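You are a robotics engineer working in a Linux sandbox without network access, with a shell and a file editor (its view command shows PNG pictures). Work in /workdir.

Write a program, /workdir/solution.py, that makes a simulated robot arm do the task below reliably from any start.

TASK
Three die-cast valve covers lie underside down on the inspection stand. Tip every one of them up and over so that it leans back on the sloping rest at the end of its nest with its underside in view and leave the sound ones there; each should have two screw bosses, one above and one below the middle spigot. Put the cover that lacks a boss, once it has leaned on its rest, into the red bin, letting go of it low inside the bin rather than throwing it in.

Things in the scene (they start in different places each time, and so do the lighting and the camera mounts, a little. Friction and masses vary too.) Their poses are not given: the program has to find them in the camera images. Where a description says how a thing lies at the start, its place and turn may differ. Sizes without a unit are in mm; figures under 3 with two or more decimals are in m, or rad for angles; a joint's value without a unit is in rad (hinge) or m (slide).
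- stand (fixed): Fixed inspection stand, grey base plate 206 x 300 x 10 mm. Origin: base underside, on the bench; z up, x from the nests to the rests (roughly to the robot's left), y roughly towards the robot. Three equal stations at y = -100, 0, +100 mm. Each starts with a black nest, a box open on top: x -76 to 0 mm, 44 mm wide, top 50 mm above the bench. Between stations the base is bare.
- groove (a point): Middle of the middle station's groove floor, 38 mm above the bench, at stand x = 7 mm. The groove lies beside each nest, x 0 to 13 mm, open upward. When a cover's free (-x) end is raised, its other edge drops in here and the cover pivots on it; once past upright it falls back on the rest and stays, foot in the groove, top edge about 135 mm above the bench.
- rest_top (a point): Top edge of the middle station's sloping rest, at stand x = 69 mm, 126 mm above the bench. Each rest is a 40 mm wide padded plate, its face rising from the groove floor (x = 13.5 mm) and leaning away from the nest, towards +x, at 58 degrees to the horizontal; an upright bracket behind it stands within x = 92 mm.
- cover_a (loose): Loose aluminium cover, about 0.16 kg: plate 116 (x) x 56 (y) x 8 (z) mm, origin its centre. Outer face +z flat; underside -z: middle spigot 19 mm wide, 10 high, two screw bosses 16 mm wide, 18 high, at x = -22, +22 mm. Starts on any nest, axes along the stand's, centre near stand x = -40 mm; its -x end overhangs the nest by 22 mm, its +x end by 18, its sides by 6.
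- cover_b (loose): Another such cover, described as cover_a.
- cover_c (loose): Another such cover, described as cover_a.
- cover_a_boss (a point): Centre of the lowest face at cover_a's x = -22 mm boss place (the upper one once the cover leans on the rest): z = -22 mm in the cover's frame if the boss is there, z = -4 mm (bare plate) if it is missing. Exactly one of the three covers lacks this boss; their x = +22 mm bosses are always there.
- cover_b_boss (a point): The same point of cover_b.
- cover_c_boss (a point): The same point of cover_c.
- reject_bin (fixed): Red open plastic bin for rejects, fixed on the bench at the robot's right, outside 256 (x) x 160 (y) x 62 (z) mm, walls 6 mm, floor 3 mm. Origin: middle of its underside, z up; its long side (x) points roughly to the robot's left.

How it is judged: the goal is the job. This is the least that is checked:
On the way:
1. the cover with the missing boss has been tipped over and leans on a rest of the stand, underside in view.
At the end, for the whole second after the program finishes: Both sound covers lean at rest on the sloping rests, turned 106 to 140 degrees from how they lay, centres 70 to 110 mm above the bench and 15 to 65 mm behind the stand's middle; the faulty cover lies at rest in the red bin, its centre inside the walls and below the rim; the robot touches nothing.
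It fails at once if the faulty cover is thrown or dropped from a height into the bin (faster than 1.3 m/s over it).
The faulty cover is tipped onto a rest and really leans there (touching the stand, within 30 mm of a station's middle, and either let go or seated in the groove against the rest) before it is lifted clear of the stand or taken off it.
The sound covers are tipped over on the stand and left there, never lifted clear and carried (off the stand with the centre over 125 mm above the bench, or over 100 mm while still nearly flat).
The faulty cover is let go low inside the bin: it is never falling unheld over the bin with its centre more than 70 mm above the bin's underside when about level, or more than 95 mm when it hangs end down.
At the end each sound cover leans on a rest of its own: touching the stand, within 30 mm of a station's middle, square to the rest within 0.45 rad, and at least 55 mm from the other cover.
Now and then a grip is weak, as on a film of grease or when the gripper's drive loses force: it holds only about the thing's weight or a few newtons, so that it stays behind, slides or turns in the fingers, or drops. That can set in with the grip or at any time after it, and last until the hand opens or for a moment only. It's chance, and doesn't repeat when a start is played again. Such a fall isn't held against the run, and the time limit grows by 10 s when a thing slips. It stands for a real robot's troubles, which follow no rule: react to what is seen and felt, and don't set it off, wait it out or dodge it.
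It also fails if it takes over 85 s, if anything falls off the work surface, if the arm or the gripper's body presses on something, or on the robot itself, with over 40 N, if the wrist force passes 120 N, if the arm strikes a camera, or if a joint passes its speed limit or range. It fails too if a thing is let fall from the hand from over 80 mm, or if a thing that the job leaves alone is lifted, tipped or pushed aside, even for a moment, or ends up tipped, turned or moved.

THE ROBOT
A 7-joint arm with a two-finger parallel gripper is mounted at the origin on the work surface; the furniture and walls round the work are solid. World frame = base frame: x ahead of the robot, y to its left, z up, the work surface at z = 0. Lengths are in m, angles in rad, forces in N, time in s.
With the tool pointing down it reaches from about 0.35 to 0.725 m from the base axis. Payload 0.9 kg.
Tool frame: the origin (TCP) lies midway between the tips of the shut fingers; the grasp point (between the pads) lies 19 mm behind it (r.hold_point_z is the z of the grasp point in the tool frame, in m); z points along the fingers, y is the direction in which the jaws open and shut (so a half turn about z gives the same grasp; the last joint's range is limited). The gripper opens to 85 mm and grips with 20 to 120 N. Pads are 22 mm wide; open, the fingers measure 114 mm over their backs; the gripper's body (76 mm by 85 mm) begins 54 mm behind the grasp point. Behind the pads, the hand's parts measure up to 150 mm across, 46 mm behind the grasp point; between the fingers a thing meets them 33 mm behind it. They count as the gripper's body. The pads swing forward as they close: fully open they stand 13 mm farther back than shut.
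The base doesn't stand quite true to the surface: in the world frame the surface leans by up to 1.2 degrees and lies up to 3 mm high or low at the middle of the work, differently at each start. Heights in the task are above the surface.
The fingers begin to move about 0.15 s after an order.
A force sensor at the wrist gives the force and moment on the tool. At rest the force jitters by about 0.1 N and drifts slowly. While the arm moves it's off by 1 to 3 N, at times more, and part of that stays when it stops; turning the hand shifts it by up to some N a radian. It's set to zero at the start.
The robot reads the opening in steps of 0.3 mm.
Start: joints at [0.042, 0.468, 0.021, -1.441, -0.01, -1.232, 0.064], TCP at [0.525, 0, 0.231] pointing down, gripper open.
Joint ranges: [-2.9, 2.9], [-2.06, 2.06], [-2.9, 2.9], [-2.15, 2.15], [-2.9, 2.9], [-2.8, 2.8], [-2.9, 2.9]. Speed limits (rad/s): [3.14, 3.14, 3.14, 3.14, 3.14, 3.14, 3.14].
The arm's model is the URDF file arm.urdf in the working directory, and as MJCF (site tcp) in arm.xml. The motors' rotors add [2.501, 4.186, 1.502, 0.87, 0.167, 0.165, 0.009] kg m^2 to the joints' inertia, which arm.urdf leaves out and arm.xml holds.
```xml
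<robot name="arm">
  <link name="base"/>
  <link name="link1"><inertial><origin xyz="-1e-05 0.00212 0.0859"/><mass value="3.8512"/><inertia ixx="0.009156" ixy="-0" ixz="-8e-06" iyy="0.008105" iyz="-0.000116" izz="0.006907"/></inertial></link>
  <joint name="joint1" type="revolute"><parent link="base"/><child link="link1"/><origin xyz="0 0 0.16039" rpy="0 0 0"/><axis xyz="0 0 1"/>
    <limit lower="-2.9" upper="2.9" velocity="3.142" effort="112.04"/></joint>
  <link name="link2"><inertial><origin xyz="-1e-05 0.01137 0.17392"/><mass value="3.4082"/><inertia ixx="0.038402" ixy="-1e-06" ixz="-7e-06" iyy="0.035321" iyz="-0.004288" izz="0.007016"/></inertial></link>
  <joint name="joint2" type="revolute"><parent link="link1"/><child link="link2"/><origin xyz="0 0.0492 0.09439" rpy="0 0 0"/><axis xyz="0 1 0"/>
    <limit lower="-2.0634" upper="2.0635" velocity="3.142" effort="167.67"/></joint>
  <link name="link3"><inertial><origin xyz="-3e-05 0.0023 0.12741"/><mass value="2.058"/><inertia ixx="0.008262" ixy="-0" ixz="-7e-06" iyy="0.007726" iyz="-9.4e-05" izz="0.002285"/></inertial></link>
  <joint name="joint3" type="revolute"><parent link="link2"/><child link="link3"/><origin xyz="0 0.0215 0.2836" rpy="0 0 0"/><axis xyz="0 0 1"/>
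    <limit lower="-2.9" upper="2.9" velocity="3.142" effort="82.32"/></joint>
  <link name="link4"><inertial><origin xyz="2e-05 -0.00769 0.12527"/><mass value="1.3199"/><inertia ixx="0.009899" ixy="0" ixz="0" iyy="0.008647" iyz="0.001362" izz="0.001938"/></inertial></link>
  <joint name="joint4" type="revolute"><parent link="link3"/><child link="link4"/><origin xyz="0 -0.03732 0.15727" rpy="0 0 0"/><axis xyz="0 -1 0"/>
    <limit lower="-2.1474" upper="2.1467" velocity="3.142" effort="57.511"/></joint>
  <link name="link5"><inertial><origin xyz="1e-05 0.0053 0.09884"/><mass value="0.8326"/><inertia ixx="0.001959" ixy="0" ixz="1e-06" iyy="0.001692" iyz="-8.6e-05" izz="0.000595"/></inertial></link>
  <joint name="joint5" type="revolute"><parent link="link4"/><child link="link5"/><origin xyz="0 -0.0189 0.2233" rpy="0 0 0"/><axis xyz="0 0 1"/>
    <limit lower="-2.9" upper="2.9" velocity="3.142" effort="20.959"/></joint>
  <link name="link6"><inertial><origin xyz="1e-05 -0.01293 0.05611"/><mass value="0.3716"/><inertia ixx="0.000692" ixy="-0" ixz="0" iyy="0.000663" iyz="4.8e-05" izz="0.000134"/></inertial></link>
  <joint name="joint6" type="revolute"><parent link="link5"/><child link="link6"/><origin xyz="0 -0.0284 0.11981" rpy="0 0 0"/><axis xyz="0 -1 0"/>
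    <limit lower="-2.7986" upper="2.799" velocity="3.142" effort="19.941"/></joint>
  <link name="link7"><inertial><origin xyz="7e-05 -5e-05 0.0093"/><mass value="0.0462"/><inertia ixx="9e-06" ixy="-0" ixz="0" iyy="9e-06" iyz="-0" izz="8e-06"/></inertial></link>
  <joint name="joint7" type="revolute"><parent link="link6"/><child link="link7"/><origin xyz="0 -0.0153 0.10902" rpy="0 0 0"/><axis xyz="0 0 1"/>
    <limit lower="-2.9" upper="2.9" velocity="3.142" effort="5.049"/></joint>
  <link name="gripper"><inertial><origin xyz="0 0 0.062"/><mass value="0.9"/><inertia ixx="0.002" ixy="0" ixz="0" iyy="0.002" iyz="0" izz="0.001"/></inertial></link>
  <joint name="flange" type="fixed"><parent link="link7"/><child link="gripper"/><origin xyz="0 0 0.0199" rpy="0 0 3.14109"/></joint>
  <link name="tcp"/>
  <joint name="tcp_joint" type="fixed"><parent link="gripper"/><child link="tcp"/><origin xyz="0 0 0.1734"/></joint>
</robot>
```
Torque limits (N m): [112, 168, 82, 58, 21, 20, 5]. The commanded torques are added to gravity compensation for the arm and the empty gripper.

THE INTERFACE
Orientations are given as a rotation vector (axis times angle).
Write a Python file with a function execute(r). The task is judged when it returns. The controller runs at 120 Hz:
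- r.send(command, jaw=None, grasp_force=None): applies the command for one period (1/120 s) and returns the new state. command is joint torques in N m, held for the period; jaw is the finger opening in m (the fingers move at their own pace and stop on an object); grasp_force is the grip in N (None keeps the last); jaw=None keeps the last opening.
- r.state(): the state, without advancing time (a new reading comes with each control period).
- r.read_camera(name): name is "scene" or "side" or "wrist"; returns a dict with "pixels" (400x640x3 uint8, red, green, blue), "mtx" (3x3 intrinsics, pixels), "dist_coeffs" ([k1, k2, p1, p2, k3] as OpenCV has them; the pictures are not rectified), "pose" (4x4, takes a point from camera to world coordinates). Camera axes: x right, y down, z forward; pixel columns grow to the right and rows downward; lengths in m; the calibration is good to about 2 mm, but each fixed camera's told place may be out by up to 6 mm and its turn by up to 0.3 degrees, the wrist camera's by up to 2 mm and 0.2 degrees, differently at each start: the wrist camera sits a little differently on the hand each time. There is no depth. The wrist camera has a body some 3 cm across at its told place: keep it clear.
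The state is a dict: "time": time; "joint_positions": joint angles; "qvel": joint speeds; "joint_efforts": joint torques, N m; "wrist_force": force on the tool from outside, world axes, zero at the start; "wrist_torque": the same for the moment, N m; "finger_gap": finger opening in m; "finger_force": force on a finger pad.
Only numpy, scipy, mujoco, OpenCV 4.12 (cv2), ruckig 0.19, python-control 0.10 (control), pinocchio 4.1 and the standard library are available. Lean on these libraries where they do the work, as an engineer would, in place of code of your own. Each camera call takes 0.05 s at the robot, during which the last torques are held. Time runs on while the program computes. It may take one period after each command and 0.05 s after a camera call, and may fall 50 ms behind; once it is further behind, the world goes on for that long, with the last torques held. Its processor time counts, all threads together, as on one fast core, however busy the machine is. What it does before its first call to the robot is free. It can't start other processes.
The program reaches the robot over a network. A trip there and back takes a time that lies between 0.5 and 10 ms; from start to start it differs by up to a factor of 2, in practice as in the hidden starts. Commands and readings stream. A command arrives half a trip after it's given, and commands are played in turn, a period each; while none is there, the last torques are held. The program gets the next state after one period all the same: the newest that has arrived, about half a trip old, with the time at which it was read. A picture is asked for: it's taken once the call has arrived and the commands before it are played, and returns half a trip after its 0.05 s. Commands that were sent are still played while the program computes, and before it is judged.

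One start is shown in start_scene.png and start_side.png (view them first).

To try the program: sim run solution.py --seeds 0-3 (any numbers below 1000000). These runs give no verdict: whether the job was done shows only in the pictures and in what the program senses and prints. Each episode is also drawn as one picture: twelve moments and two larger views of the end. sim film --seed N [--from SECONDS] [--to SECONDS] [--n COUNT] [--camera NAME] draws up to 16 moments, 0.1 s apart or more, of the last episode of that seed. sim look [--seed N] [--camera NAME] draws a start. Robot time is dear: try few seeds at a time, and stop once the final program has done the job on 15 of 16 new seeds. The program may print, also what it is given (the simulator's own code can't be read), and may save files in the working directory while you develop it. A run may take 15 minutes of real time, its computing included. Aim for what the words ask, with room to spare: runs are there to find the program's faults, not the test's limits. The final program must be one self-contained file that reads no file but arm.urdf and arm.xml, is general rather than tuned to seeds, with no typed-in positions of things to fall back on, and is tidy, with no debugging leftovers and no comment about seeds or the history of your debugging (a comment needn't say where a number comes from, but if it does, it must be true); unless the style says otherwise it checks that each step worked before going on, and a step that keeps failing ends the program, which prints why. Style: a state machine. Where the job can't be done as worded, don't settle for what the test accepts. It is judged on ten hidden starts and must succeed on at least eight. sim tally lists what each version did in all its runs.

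```bash
cd /workdir; ls -la; cat arm.xml; sim --help; nproc
```

View /workdir/start_scene.png

View /workdir/start_side.png

```text
total 788
drwxr-xr-x  3 agent agent   4096 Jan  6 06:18 .
drwxr-xr-x 23 root  root    4096 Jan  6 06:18 ..
-rw-r--r--  1 agent agent   3454 Jan  1  1970 arm.urdf
-rw-r--r--  1 agent agent   2388 Jan  1  1970 arm.xml
drwxr-xr-x  2 agent agent   4096 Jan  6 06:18 pics
-rw-r--r--  1 agent agent 397449 Jan  1  1970 start_scene.png
-rw-r--r--  1 agent agent 382259 Jan  1  1970 start_side.png
<mujoco model="arm">
  <compiler angle="radian" eulerseq="XYZ"/>
  <worldbody>
    <body name="link1" pos="0 0 0.16039" euler="0 0 0">
      <joint name="joint1" axis="0 0 1" range="-2.9 2.9" armature="2.5"/>
      <inertial pos="-1e-05 0.00212 0.0859" mass="3.8512" fullinertia="0.009156 0.008105 0.006907 -0 -8e-06 -0.000116"/>
      <body name="link2" pos="0 0.0492 0.09439" euler="0 0 0">
        <joint name="joint2" axis="0 1 0" range="-2.0634 2.0635" armature="4.19"/>
        <inertial pos="-1e-05 0.01137 0.17392" mass="3.4082" fullinertia="0.038402 0.035321 0.007016 -1e-06 -7e-06 -0.004288"/>
        <body name="link3" pos="0 0.0215 0.2836" euler="0 0 0">
          <joint name="joint3" axis="0 0 1" range="-2.9 2.9" armature="1.5"/>
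          <inertial pos="-3e-05 0.0023 0.12741" mass="2.058" fullinertia="0.008262 0.007726 0.002285 -0 -7e-06 -9.4e-05"/>
          <body name="link4" pos="0 -0.03732 0.15727" euler="0 0 0">
            <joint name="joint4" axis="0 -1 0" range="-2.1474 2.1467" armature="0.87"/>
            <inertial pos="2e-05 -0.00769 0.12527" mass="1.3199" fullinertia="0.009899 0.008647 0.001938 0 0 0.001362"/>
            <body name="link5" pos="0 -0.0189 0.2233" euler="0 0 0">
              <joint name="joint5" axis="0 0 1" range="-2.9 2.9" armature="0.167"/>
              <inertial pos="1e-05 0.0053 0.09884" mass="0.8326" fullinertia="0.001959 0.001692 0.000595 0 1e-06 -8.6e-05"/>
              <body name="link6" pos="0 -0.0284 0.11981" euler="0 0 0">
                <joint name="joint6" axis="0 -1 0" range="-2.7986 2.799" armature="0.165"/>
                <inertial pos="1e-05 -0.01293 0.05611" mass="0.3716" fullinertia="0.000692 0.000663 0.000134 -0 0 4.8e-05"/>
                <body name="link7" pos="0 -0.0153 0.10902" euler="0 0 0">
                  <joint name="joint7" axis="0 0 1" range="-2.9 2.9" armature="0.00859"/>
                  <inertial pos="7e-05 -5e-05 0.0093" mass="0.0462" fullinertia="9e-06 9e-06 8e-06 -0 0 -0"/>
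                  <body name="gripper" pos="0 0 0.0199" euler="0 0 3.14109">
                    <inertial pos="0 0 0.062" mass="0.9" diaginertia="0.002 0.002 0.001"/>
                    <site name="tcp" pos="0 0 0.1734"/>
                  </body>
                </body>
              </body>
            </body>
          </body>
        </body>
      </body>
    </body>
  </worldbody>
</mujoco>usage: sim [-h] {run,look,film,tally} ...

positional arguments:
  {run,look,film,tally}

options:
  -h, --help            show this help message and exit
4
```

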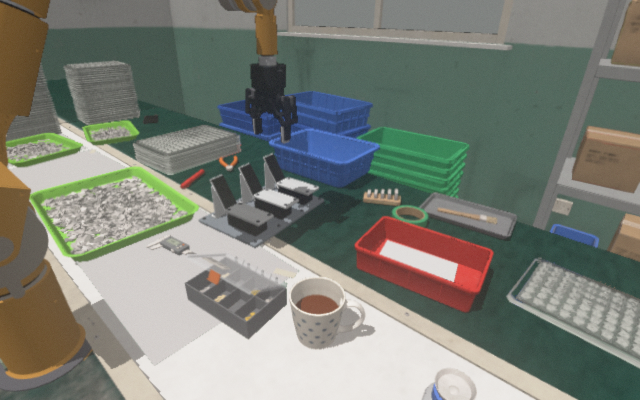

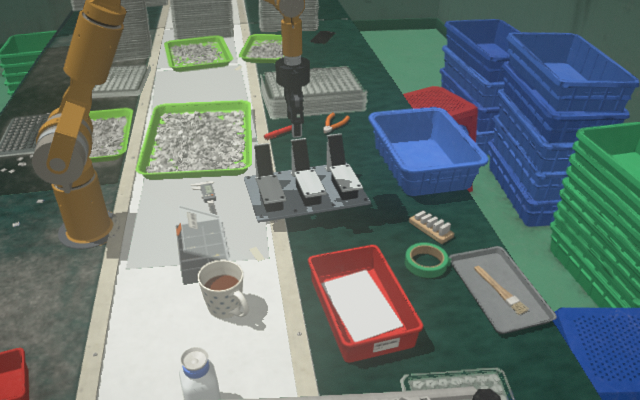

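```bash
cd /workdir; for c in run look film tally; do sim $c --help; done; ls pics; sim look --seed 1 --camera wrist; sim look --seed 2; sim tally; python3 -c "import matplotlib; print(1)"
```

```text
usage: sim run [-h] [--seeds SEEDS] [--film] program

positional arguments:
  program

options:
  -h, --help     show this help message and exit
  --seeds SEEDS
  --film
usage: sim look [-h] [--seed SEED] [--camera CAMERA]

options:
  -h, --help       show this help message and exit
  --seed SEED
  --camera CAMERA
usage: sim film [-h] [--seed SEED] [--from START] [--to STOP] [--n N]
                [--camera CAMERA]

options:
  -h, --help       show this help message and exit
  --seed SEED
  --from START
  --to STOP
  --n N
  --camera CAMERA
usage: sim tally [-h] [program]

positional arguments:
  program

options:
  -h, --help  show this help message and exit
picture: /workdir/pics/look_1.png
picture: /workdir/pics/look_2.png
no runs yet
1
```

View /workdir/pics/look_1.png

View /workdir/pics/look_2.png

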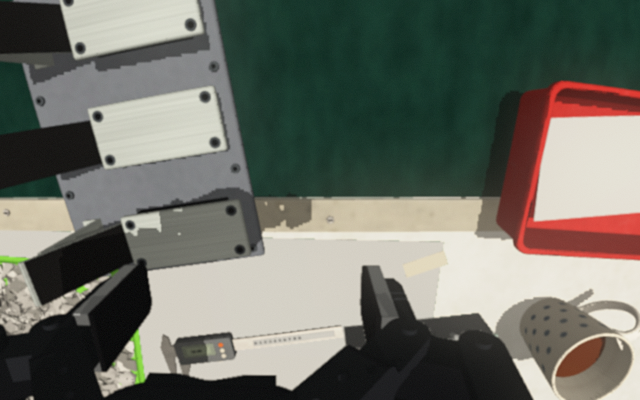

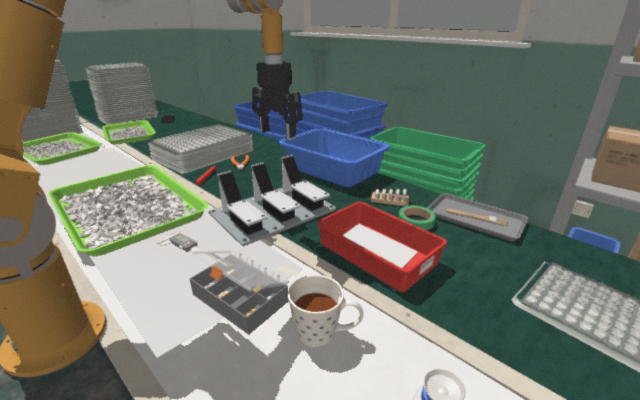

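```bash
cd /workdir; mkdir -p dev data; cat > dev/grab.py <<'E'
import numpy as np, pickle, time
def execute(r):
    d={n:r.read_camera(n) for n in ("scene","side","wrist")}
    d['state']=r.state()
    import os
    k=len([f for f in os.listdir('/workdir/data') if f.startswith('start')])
    pickle.dump(d,open(f'/workdir/data/start{k}.pkl','wb'))
    np.set_printoptions(precision=4,suppress=True)
    if k==0:
        for n in ("scene","side","wrist"): print(n,d[n]['mtx'],d[n]['dist_coeffs'],d[n]['pose'])
        print(d['state'], r.hold_point_z, [a for a in dir(r) if a[0]!='_'])
E
time sim run dev/grab.py --seeds 0-7; ls data
```

```text
seed 0: ran (1.47 s)
  peaks (forces smoothed over 0.04 s; joint_speed as a share of its limit): {'wrist_N': 0.02, 'joint_speed': 0.0}
seed 1: ran (1.47 s)
  peaks (forces smoothed over 0.04 s; joint_speed as a share of its limit): {'wrist_N': 0.01, 'joint_speed': 0.0}
seed 2: ran (1.46 s)
  peaks (forces smoothed over 0.04 s; joint_speed as a share of its limit): {'wrist_N': 0.02, 'joint_speed': 0.0}
  printed:
    scene [[347.8969   0.     317.4353]
     [  0.     347.8969 200.0819]
     [  0.       0.       1.    ]] [-0.0345  0.      0.      0.      0.    ] [[ 0.6903 -0.3275  0.6451  0.0092]
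     [-0.7235 -0.3066  0.6185 -0.6181]
     [-0.0048 -0.8937 -0.4486  0.4731]
     [ 0.      0.      0.      1.    ]]
    side [[563.9815   0.     315.3245]
     [  0.     563.9815 192.5362]
     [  0.       0.       1.    ]] [-0.1376  0.      0.      0.      0.    ] [[ 0.981  -0.1159  0.1558  0.3677]
     [-0.1937 -0.5275  0.8272 -1.1646]
     [-0.0136 -0.8416 -0.5399  0.8323]
     [ 0.      0.      0.      1.    ]]
    wrist [[363.7791   0.     316.2286]
     [  0.     363.7791 200.8405]
     [  0.       0.       1.    ]] [-0.0741  0.      0.      0.      0.    ] [[ 0.0009 -0.9573 -0.2892  0.5976]
     [-1.     -0.0008 -0.0007 -0.0241]
     [ 0.0004  0.2892 -0.9573  0.374 ]
     [ 0.      0.      0.      1.    ]]
    {'time': 0.1583, 'joint_positions': array([ 0.0424,  0.4691,  0.0206, -1.4421, -0.0097, -1.232 ,  0.0644]), 'qvel': array([-0.0005, -0.0001, -0.0004, -0.001 , -0.    ,  0.0007,  0.0007]), 'joint_efforts': array([ -0.2811, -21.4712,  -1.0671,   8.1723,  -0.5046,  -0.0092,
            -0.0031]), 'wrist_force': array([-0.1934,  0.149 ,  0.0711]), 'wrist_torque': array([0.0129, 0.0035, 0.0128]), 'finger_force': 0.0, 'finger_gap': 0.08554199999999999} -0.0187 ['MotionError', 'hold_point_z', 'read_camera', 'send', 'state']
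seed 3: ran (1.46 s)
  peaks (forces smoothed over 0.04 s; joint_speed as a share of its limit): {'wrist_N': 0.01, 'joint_speed': 0.0}
seed 4: ran (1.46 s)
  peaks (forces smoothed over 0.04 s; joint_speed as a share of its limit): {'wrist_N': 0.01, 'joint_speed': 0.0}
seed 5: ran (1.47 s)
  peaks (forces smoothed over 0.04 s; joint_speed as a share of its limit): {'wrist_N': 0.02, 'joint_speed': 0.0}
seed 6: ran (1.46 s)
  peaks (forces smoothed over 0.04 s; joint_speed as a share of its limit): {'wrist_N': 0.02, 'joint_speed': 0.0}
seed 7: ran (1.46 s)
  peaks (forces smoothed over 0.04 s; joint_speed as a share of its limit): {'wrist_N': 0.02, 'joint_speed': 0.0}
8 run
start0.pkl
start1.pkl
start2.pkl
start3.pkl
start4.pkl
start5.pkl
start6.pkl
start7.pkl

real	0m21.210s
user	0m0.045s
sys	0m0.011s
```

```bash
cd /workdir; cat > dev/mont.py <<'E'
import pickle,cv2,numpy as np
D=[pickle.load(open(f'data/start{k}.pkl','rb')) for k in range(8)]
for n in ('wrist','side','scene'):
    im=[d[n]['pixels'][...,::-1] for d in D]
    cv2.imwrite(f'pics/m_{n}.png',np.vstack([np.hstack(im[i:i+2]) for i in range(0,8,2)]))
for d in D: print(d['scene']['pose'][:3,3],d['side']['pose'][:3,3],d['wrist']['pose'][:3,3],d['wrist']['mtx'][0],d['wrist']['dist_coeffs'][0])
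E
python3 dev/mont.py; MUJOCO_GL=osmesa python3 -c "
import mujoco;m=mujoco.MjModel.from_xml_path('arm.xml');r=mujoco.Renderer(m);print('ok')" 2>&1 | tail -1
```

View /workdir/pics/m_wrist.png

View /workdir/pics/m_side.png

```text
[ 0.009244   -0.6181352   0.47312326] [ 0.36765976 -1.16463079  0.83229439] [ 0.59757266 -0.02413069  0.37397444] [363.77914916   0.         316.22857026] -0.07410285341546032
[ 0.03974294 -0.59229179  0.48638981] [ 0.37971861 -1.14697922  0.85772134] [ 0.597565   -0.02413803  0.37397977] [363.77914916   0.         316.22857026] -0.07410285341546032
[ 0.01098218 -0.60258303  0.4710949 ] [ 0.33092753 -1.16025413  0.83221955] [ 0.59757508 -0.02413502  0.37397192] [363.77914916   0.         316.22857026] -0.07410285341546032
[ 0.01575606 -0.6164835   0.47143445] [ 0.34824139 -1.1621154   0.82103688] [ 0.59757002 -0.02412727  0.37397605] [363.77914916   0.         316.22857026] -0.07410285341546032
[ 0.03291597 -0.58723467  0.50990981] [ 0.36466086 -1.14361488  0.86321747] [ 0.59756568 -0.02413972  0.37397875] [363.77914916   0.         316.22857026] -0.07410285341546032
[ 0.0226662  -0.59163444  0.46636614] [ 0.37679912 -1.17236665  0.81988335] [ 0.59757214 -0.02412673  0.37397539] [363.77914916   0.         316.22857026] -0.07410285341546032
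[ 0.04052177 -0.58508606  0.50803886] [ 0.36300966 -1.16094627  0.85613095] [ 0.59756596 -0.02413417  0.37397919] [363.77914916   0.         316.22857026] -0.07410285341546032
[-0.00270433 -0.61209847  0.45899302] [ 0.34210896 -1.18517153  0.80604933] [ 0.59757166 -0.02412567  0.37397186] [363.77914916   0.         316.22857026] -0.07410285341546032
AttributeError: 'NoneType' object has no attribute 'glGetError'
```

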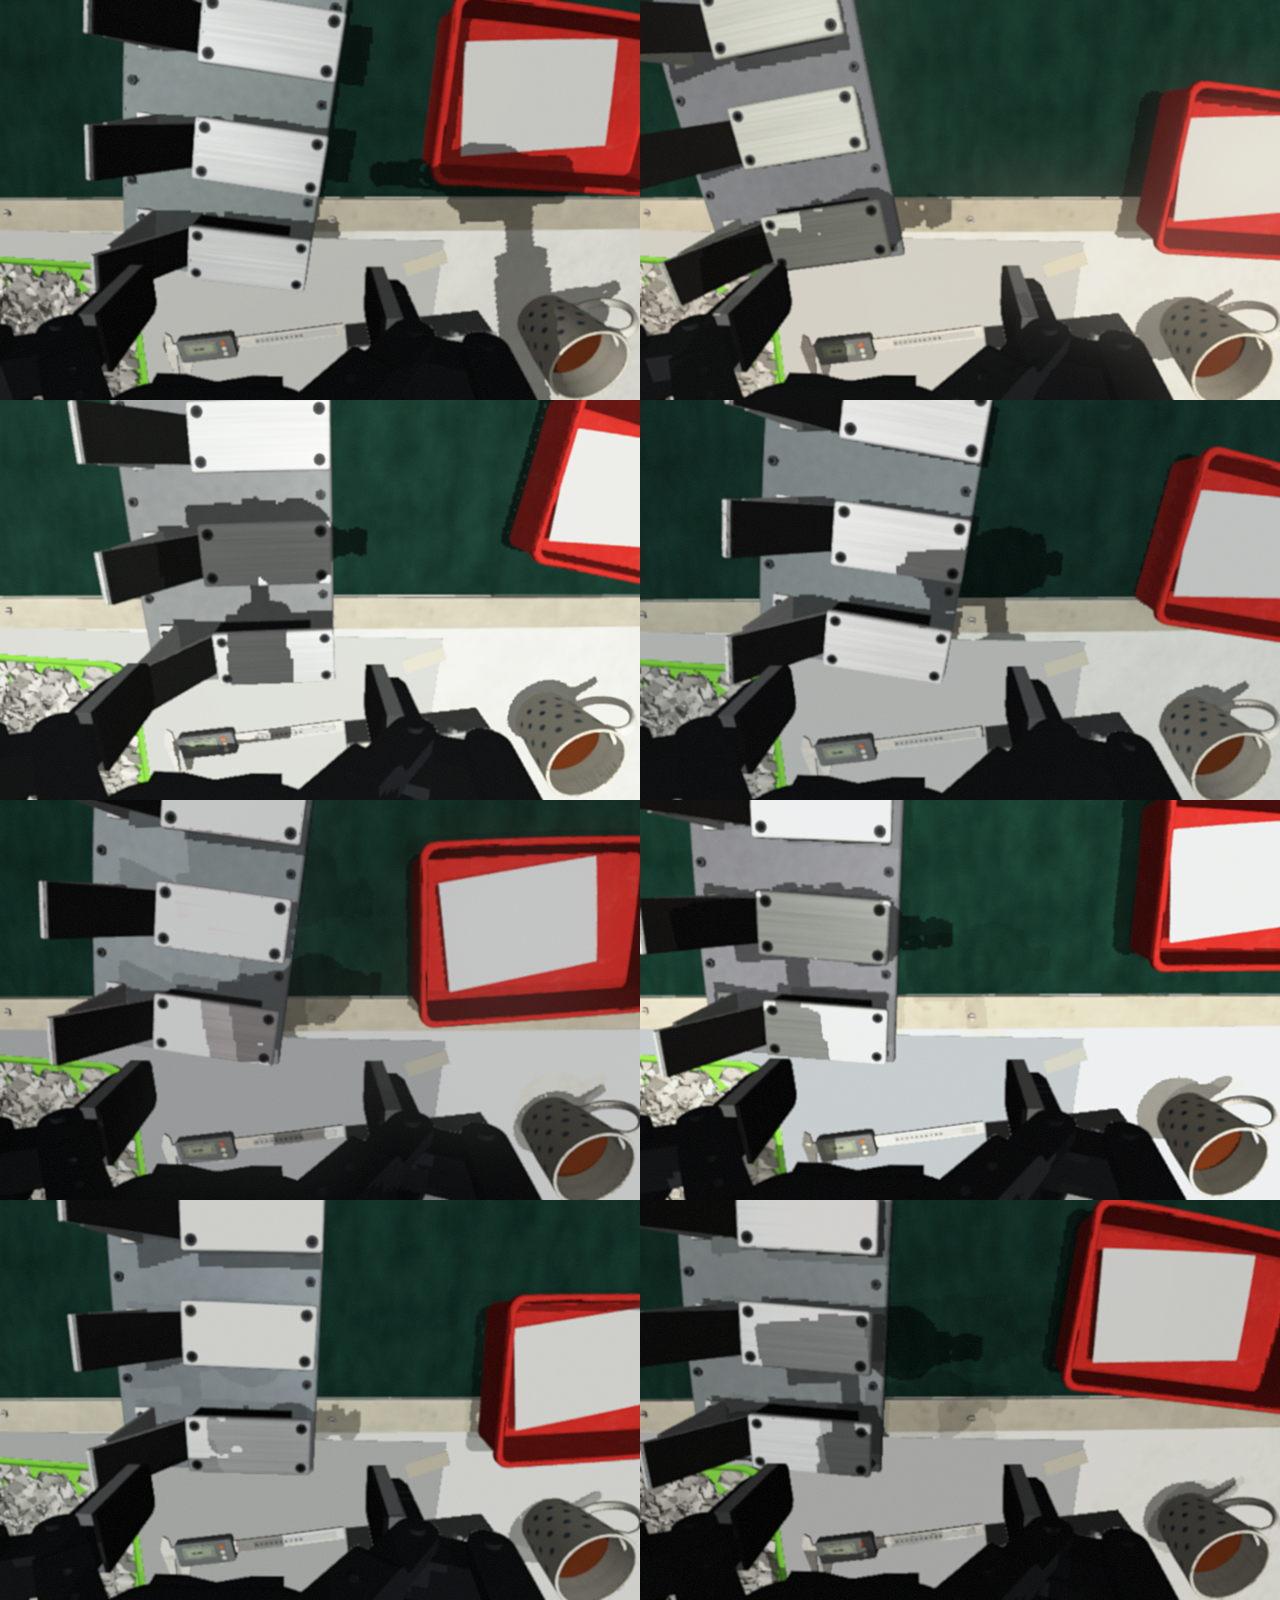

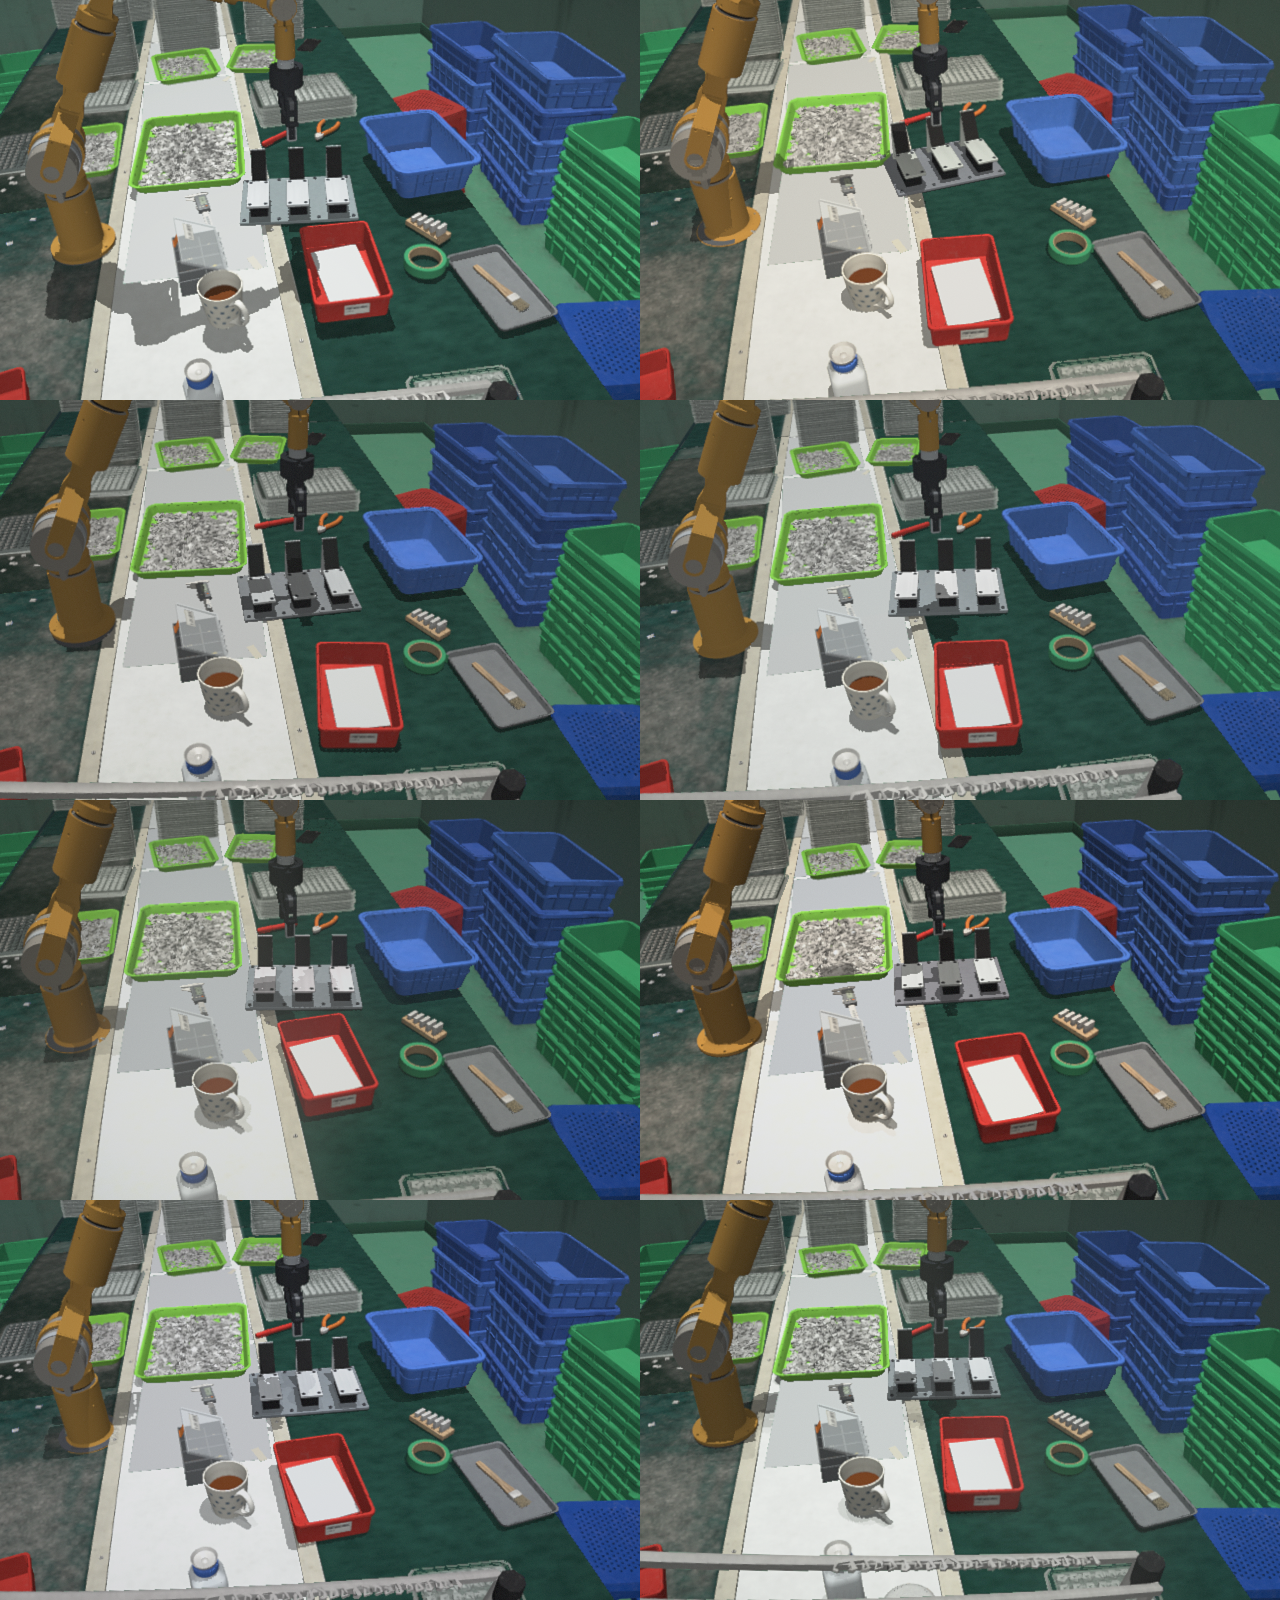

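```bash
cd /workdir; cat > dev/holes.py <<'E'
import pickle,cv2,numpy as np,time
D=[pickle.load(open(f'data/start{k}.pkl','rb')) for k in range(8)]
cv2.imwrite('pics/z.png',np.vstack([cv2.resize(D[k]['wrist']['pixels'][40:200,60:380,::-1],None,fx=4,fy=4,interpolation=cv2.INTER_CUBIC) for k in (3,2)]))
def plane(c,uv,z):
    n=cv2.undistortPoints(np.array(uv,float).reshape(-1,1,2),c['mtx'],np.array(c['dist_coeffs'])).reshape(-1,2)
    d=np.c_[n,np.ones(len(n))]@c['pose'][:3,:3].T;o=c['pose'][:3,3]
    return o+d*((z-o[2])/d[:,2])[:,None]
for d in D:
    c=d['wrist'];g=np.log(cv2.cvtColor(c['pixels'],cv2.COLOR_RGB2GRAY).astype(np.float32)+8)
    bh=cv2.morphologyEx(g,cv2.MORPH_BLACKHAT,cv2.getStructuringElement(cv2.MORPH_ELLIPSE,(17,17)))
    n,l,s,ce=cv2.connectedComponentsWithStats((bh>0.45).astype(np.uint8))
    ok=(s[:,4]>30)&(s[:,4]<200)&(s[:,4]>0.65*s[:,2]*s[:,3])&(abs(s[:,2]-s[:,3])<4)
    P=plane(c,ce[ok],0.058)*1000
    dd=np.linalg.norm(P[:,None]-P[None],axis=2)[np.triu_indices(len(P),1)]
    print(len(P),np.round(np.sort(dd[dd<112]),1), P.mean(0).round())
E
python3 dev/holes.py
```

View /workdir/pics/z.png

```text
18 [ 10.8  14.4  27.6  33.6  38.   39.   39.   39.1  39.2  39.2  45.8  50.
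  53.7  60.2  61.2  61.2  63.   64.8  66.7  68.9  71.5  72.8  76.9  77.5
  84.4  84.9  87.2  88.2  92.1  95.2  98.4  98.4  98.5  98.5  98.6  98.6
  98.7  99.2  99.3  99.4  99.5 100.2 100.3 100.4 102.  102.  102.7 102.9
 105.3 105.6 105.8 105.8 106.  106.1 106.1 109.7 110.1 111.1 112. ] [541.  45.  58.]
13 [ 28.5  39.   39.2  39.3  39.6  53.8  55.8  57.7  57.7  61.2  62.2  63.
  63.3  66.   78.   78.2  81.8  87.2  96.7  96.9  97.8  98.1  98.4  98.6
 102.3 102.3 102.6 105.5 106.  106. ] [533. 121.  58.]
17 [ 18.   28.1  30.4  38.2  38.3  38.4  38.8  39.2  39.3  43.2  56.2  58.5
  60.   61.2  62.6  63.7  67.4  68.7  68.7  68.8  77.1  81.4  83.3  86.7
  87.3  92.8  92.9  96.8  97.   97.3  97.4  97.9  98.   98.5  98.7  98.8
  99.2  99.4  99.5 100.1 100.9 101.4 102.7 103.3 104.1 104.7 104.8 104.9
 105.2 106.  106.2 106.7] [531.  38.  58.]
15 [ 13.5  17.   31.7  32.9  39.5  39.6  39.8  39.9  41.6  46.6  47.9  56.5
  57.9  60.8  63.5  64.6  66.1  66.9  71.2  71.2  71.7  77.2  85.   86.2
  88.2  89.2  96.8  97.   99.7  99.8  99.8 100.  100.1 100.3 100.5 100.7
 103.  103.1 104.1 104.7 105.  106.2 106.6 107.2 107.5 107.5 107.8 109.6
 111.9] [537.  33.  58.]
14 [ 20.5  29.3  32.   39.1  39.2  39.3  39.4  42.1  59.2  59.9  60.   60.4
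  60.7  61.5  62.9  65.9  68.3  70.3  81.1  82.   87.3  87.6  87.7  98.
  98.2  98.3  98.4  98.6  98.8  99.1  99.7  99.8 100.  100.6 100.8 105.8
 106.  106.1 106.3 106.4 107.4 107.8 111. ] [557.  67.  58.]
14 [ 18.2  32.4  32.4  38.9  39.1  39.2  39.4  42.5  56.2  58.2  58.5  59.9
  60.   62.5  63.   63.6  69.4  71.2  80.6  81.3  87.4  87.9  88.6  97.5
  97.5  97.7  98.8  99.   99.1  99.1  99.2  99.2  99.2  99.3 102.2 106.2
 106.5 106.8 106.8 108.4 110.1 111.4] [554. 101.  58.]
15 [ 21.2  27.7  31.7  37.4  39.7  39.8  40.2  40.4  41.2  42.6  57.4  59.3
  60.7  63.5  64.7  65.4  65.9  66.3  67.1  67.3  70.   73.8  82.7  87.
  88.3  88.4  89.7  97.1  99.   99.3  99.5  99.7 100.1 100.2 101.8 103.2
 103.2 103.7 103.8 104.4 105.2 105.2 105.7 107.1 107.4 107.9 108. ] [540.  50.  58.]
14 [ 20.4  33.2  33.7  39.1  39.2  39.6  39.7  47.5  55.   57.1  60.8  61.3
  62.   63.2  63.6  64.2  70.6  71.8  78.1  86.   87.7  87.7  88.8 100.
 100.1 100.1 100.3 100.6 101.  101.  102.3 102.4 102.7 103.8 103.9 107.5
 107.6 107.6 107.9] [543. 116.  58.]
```

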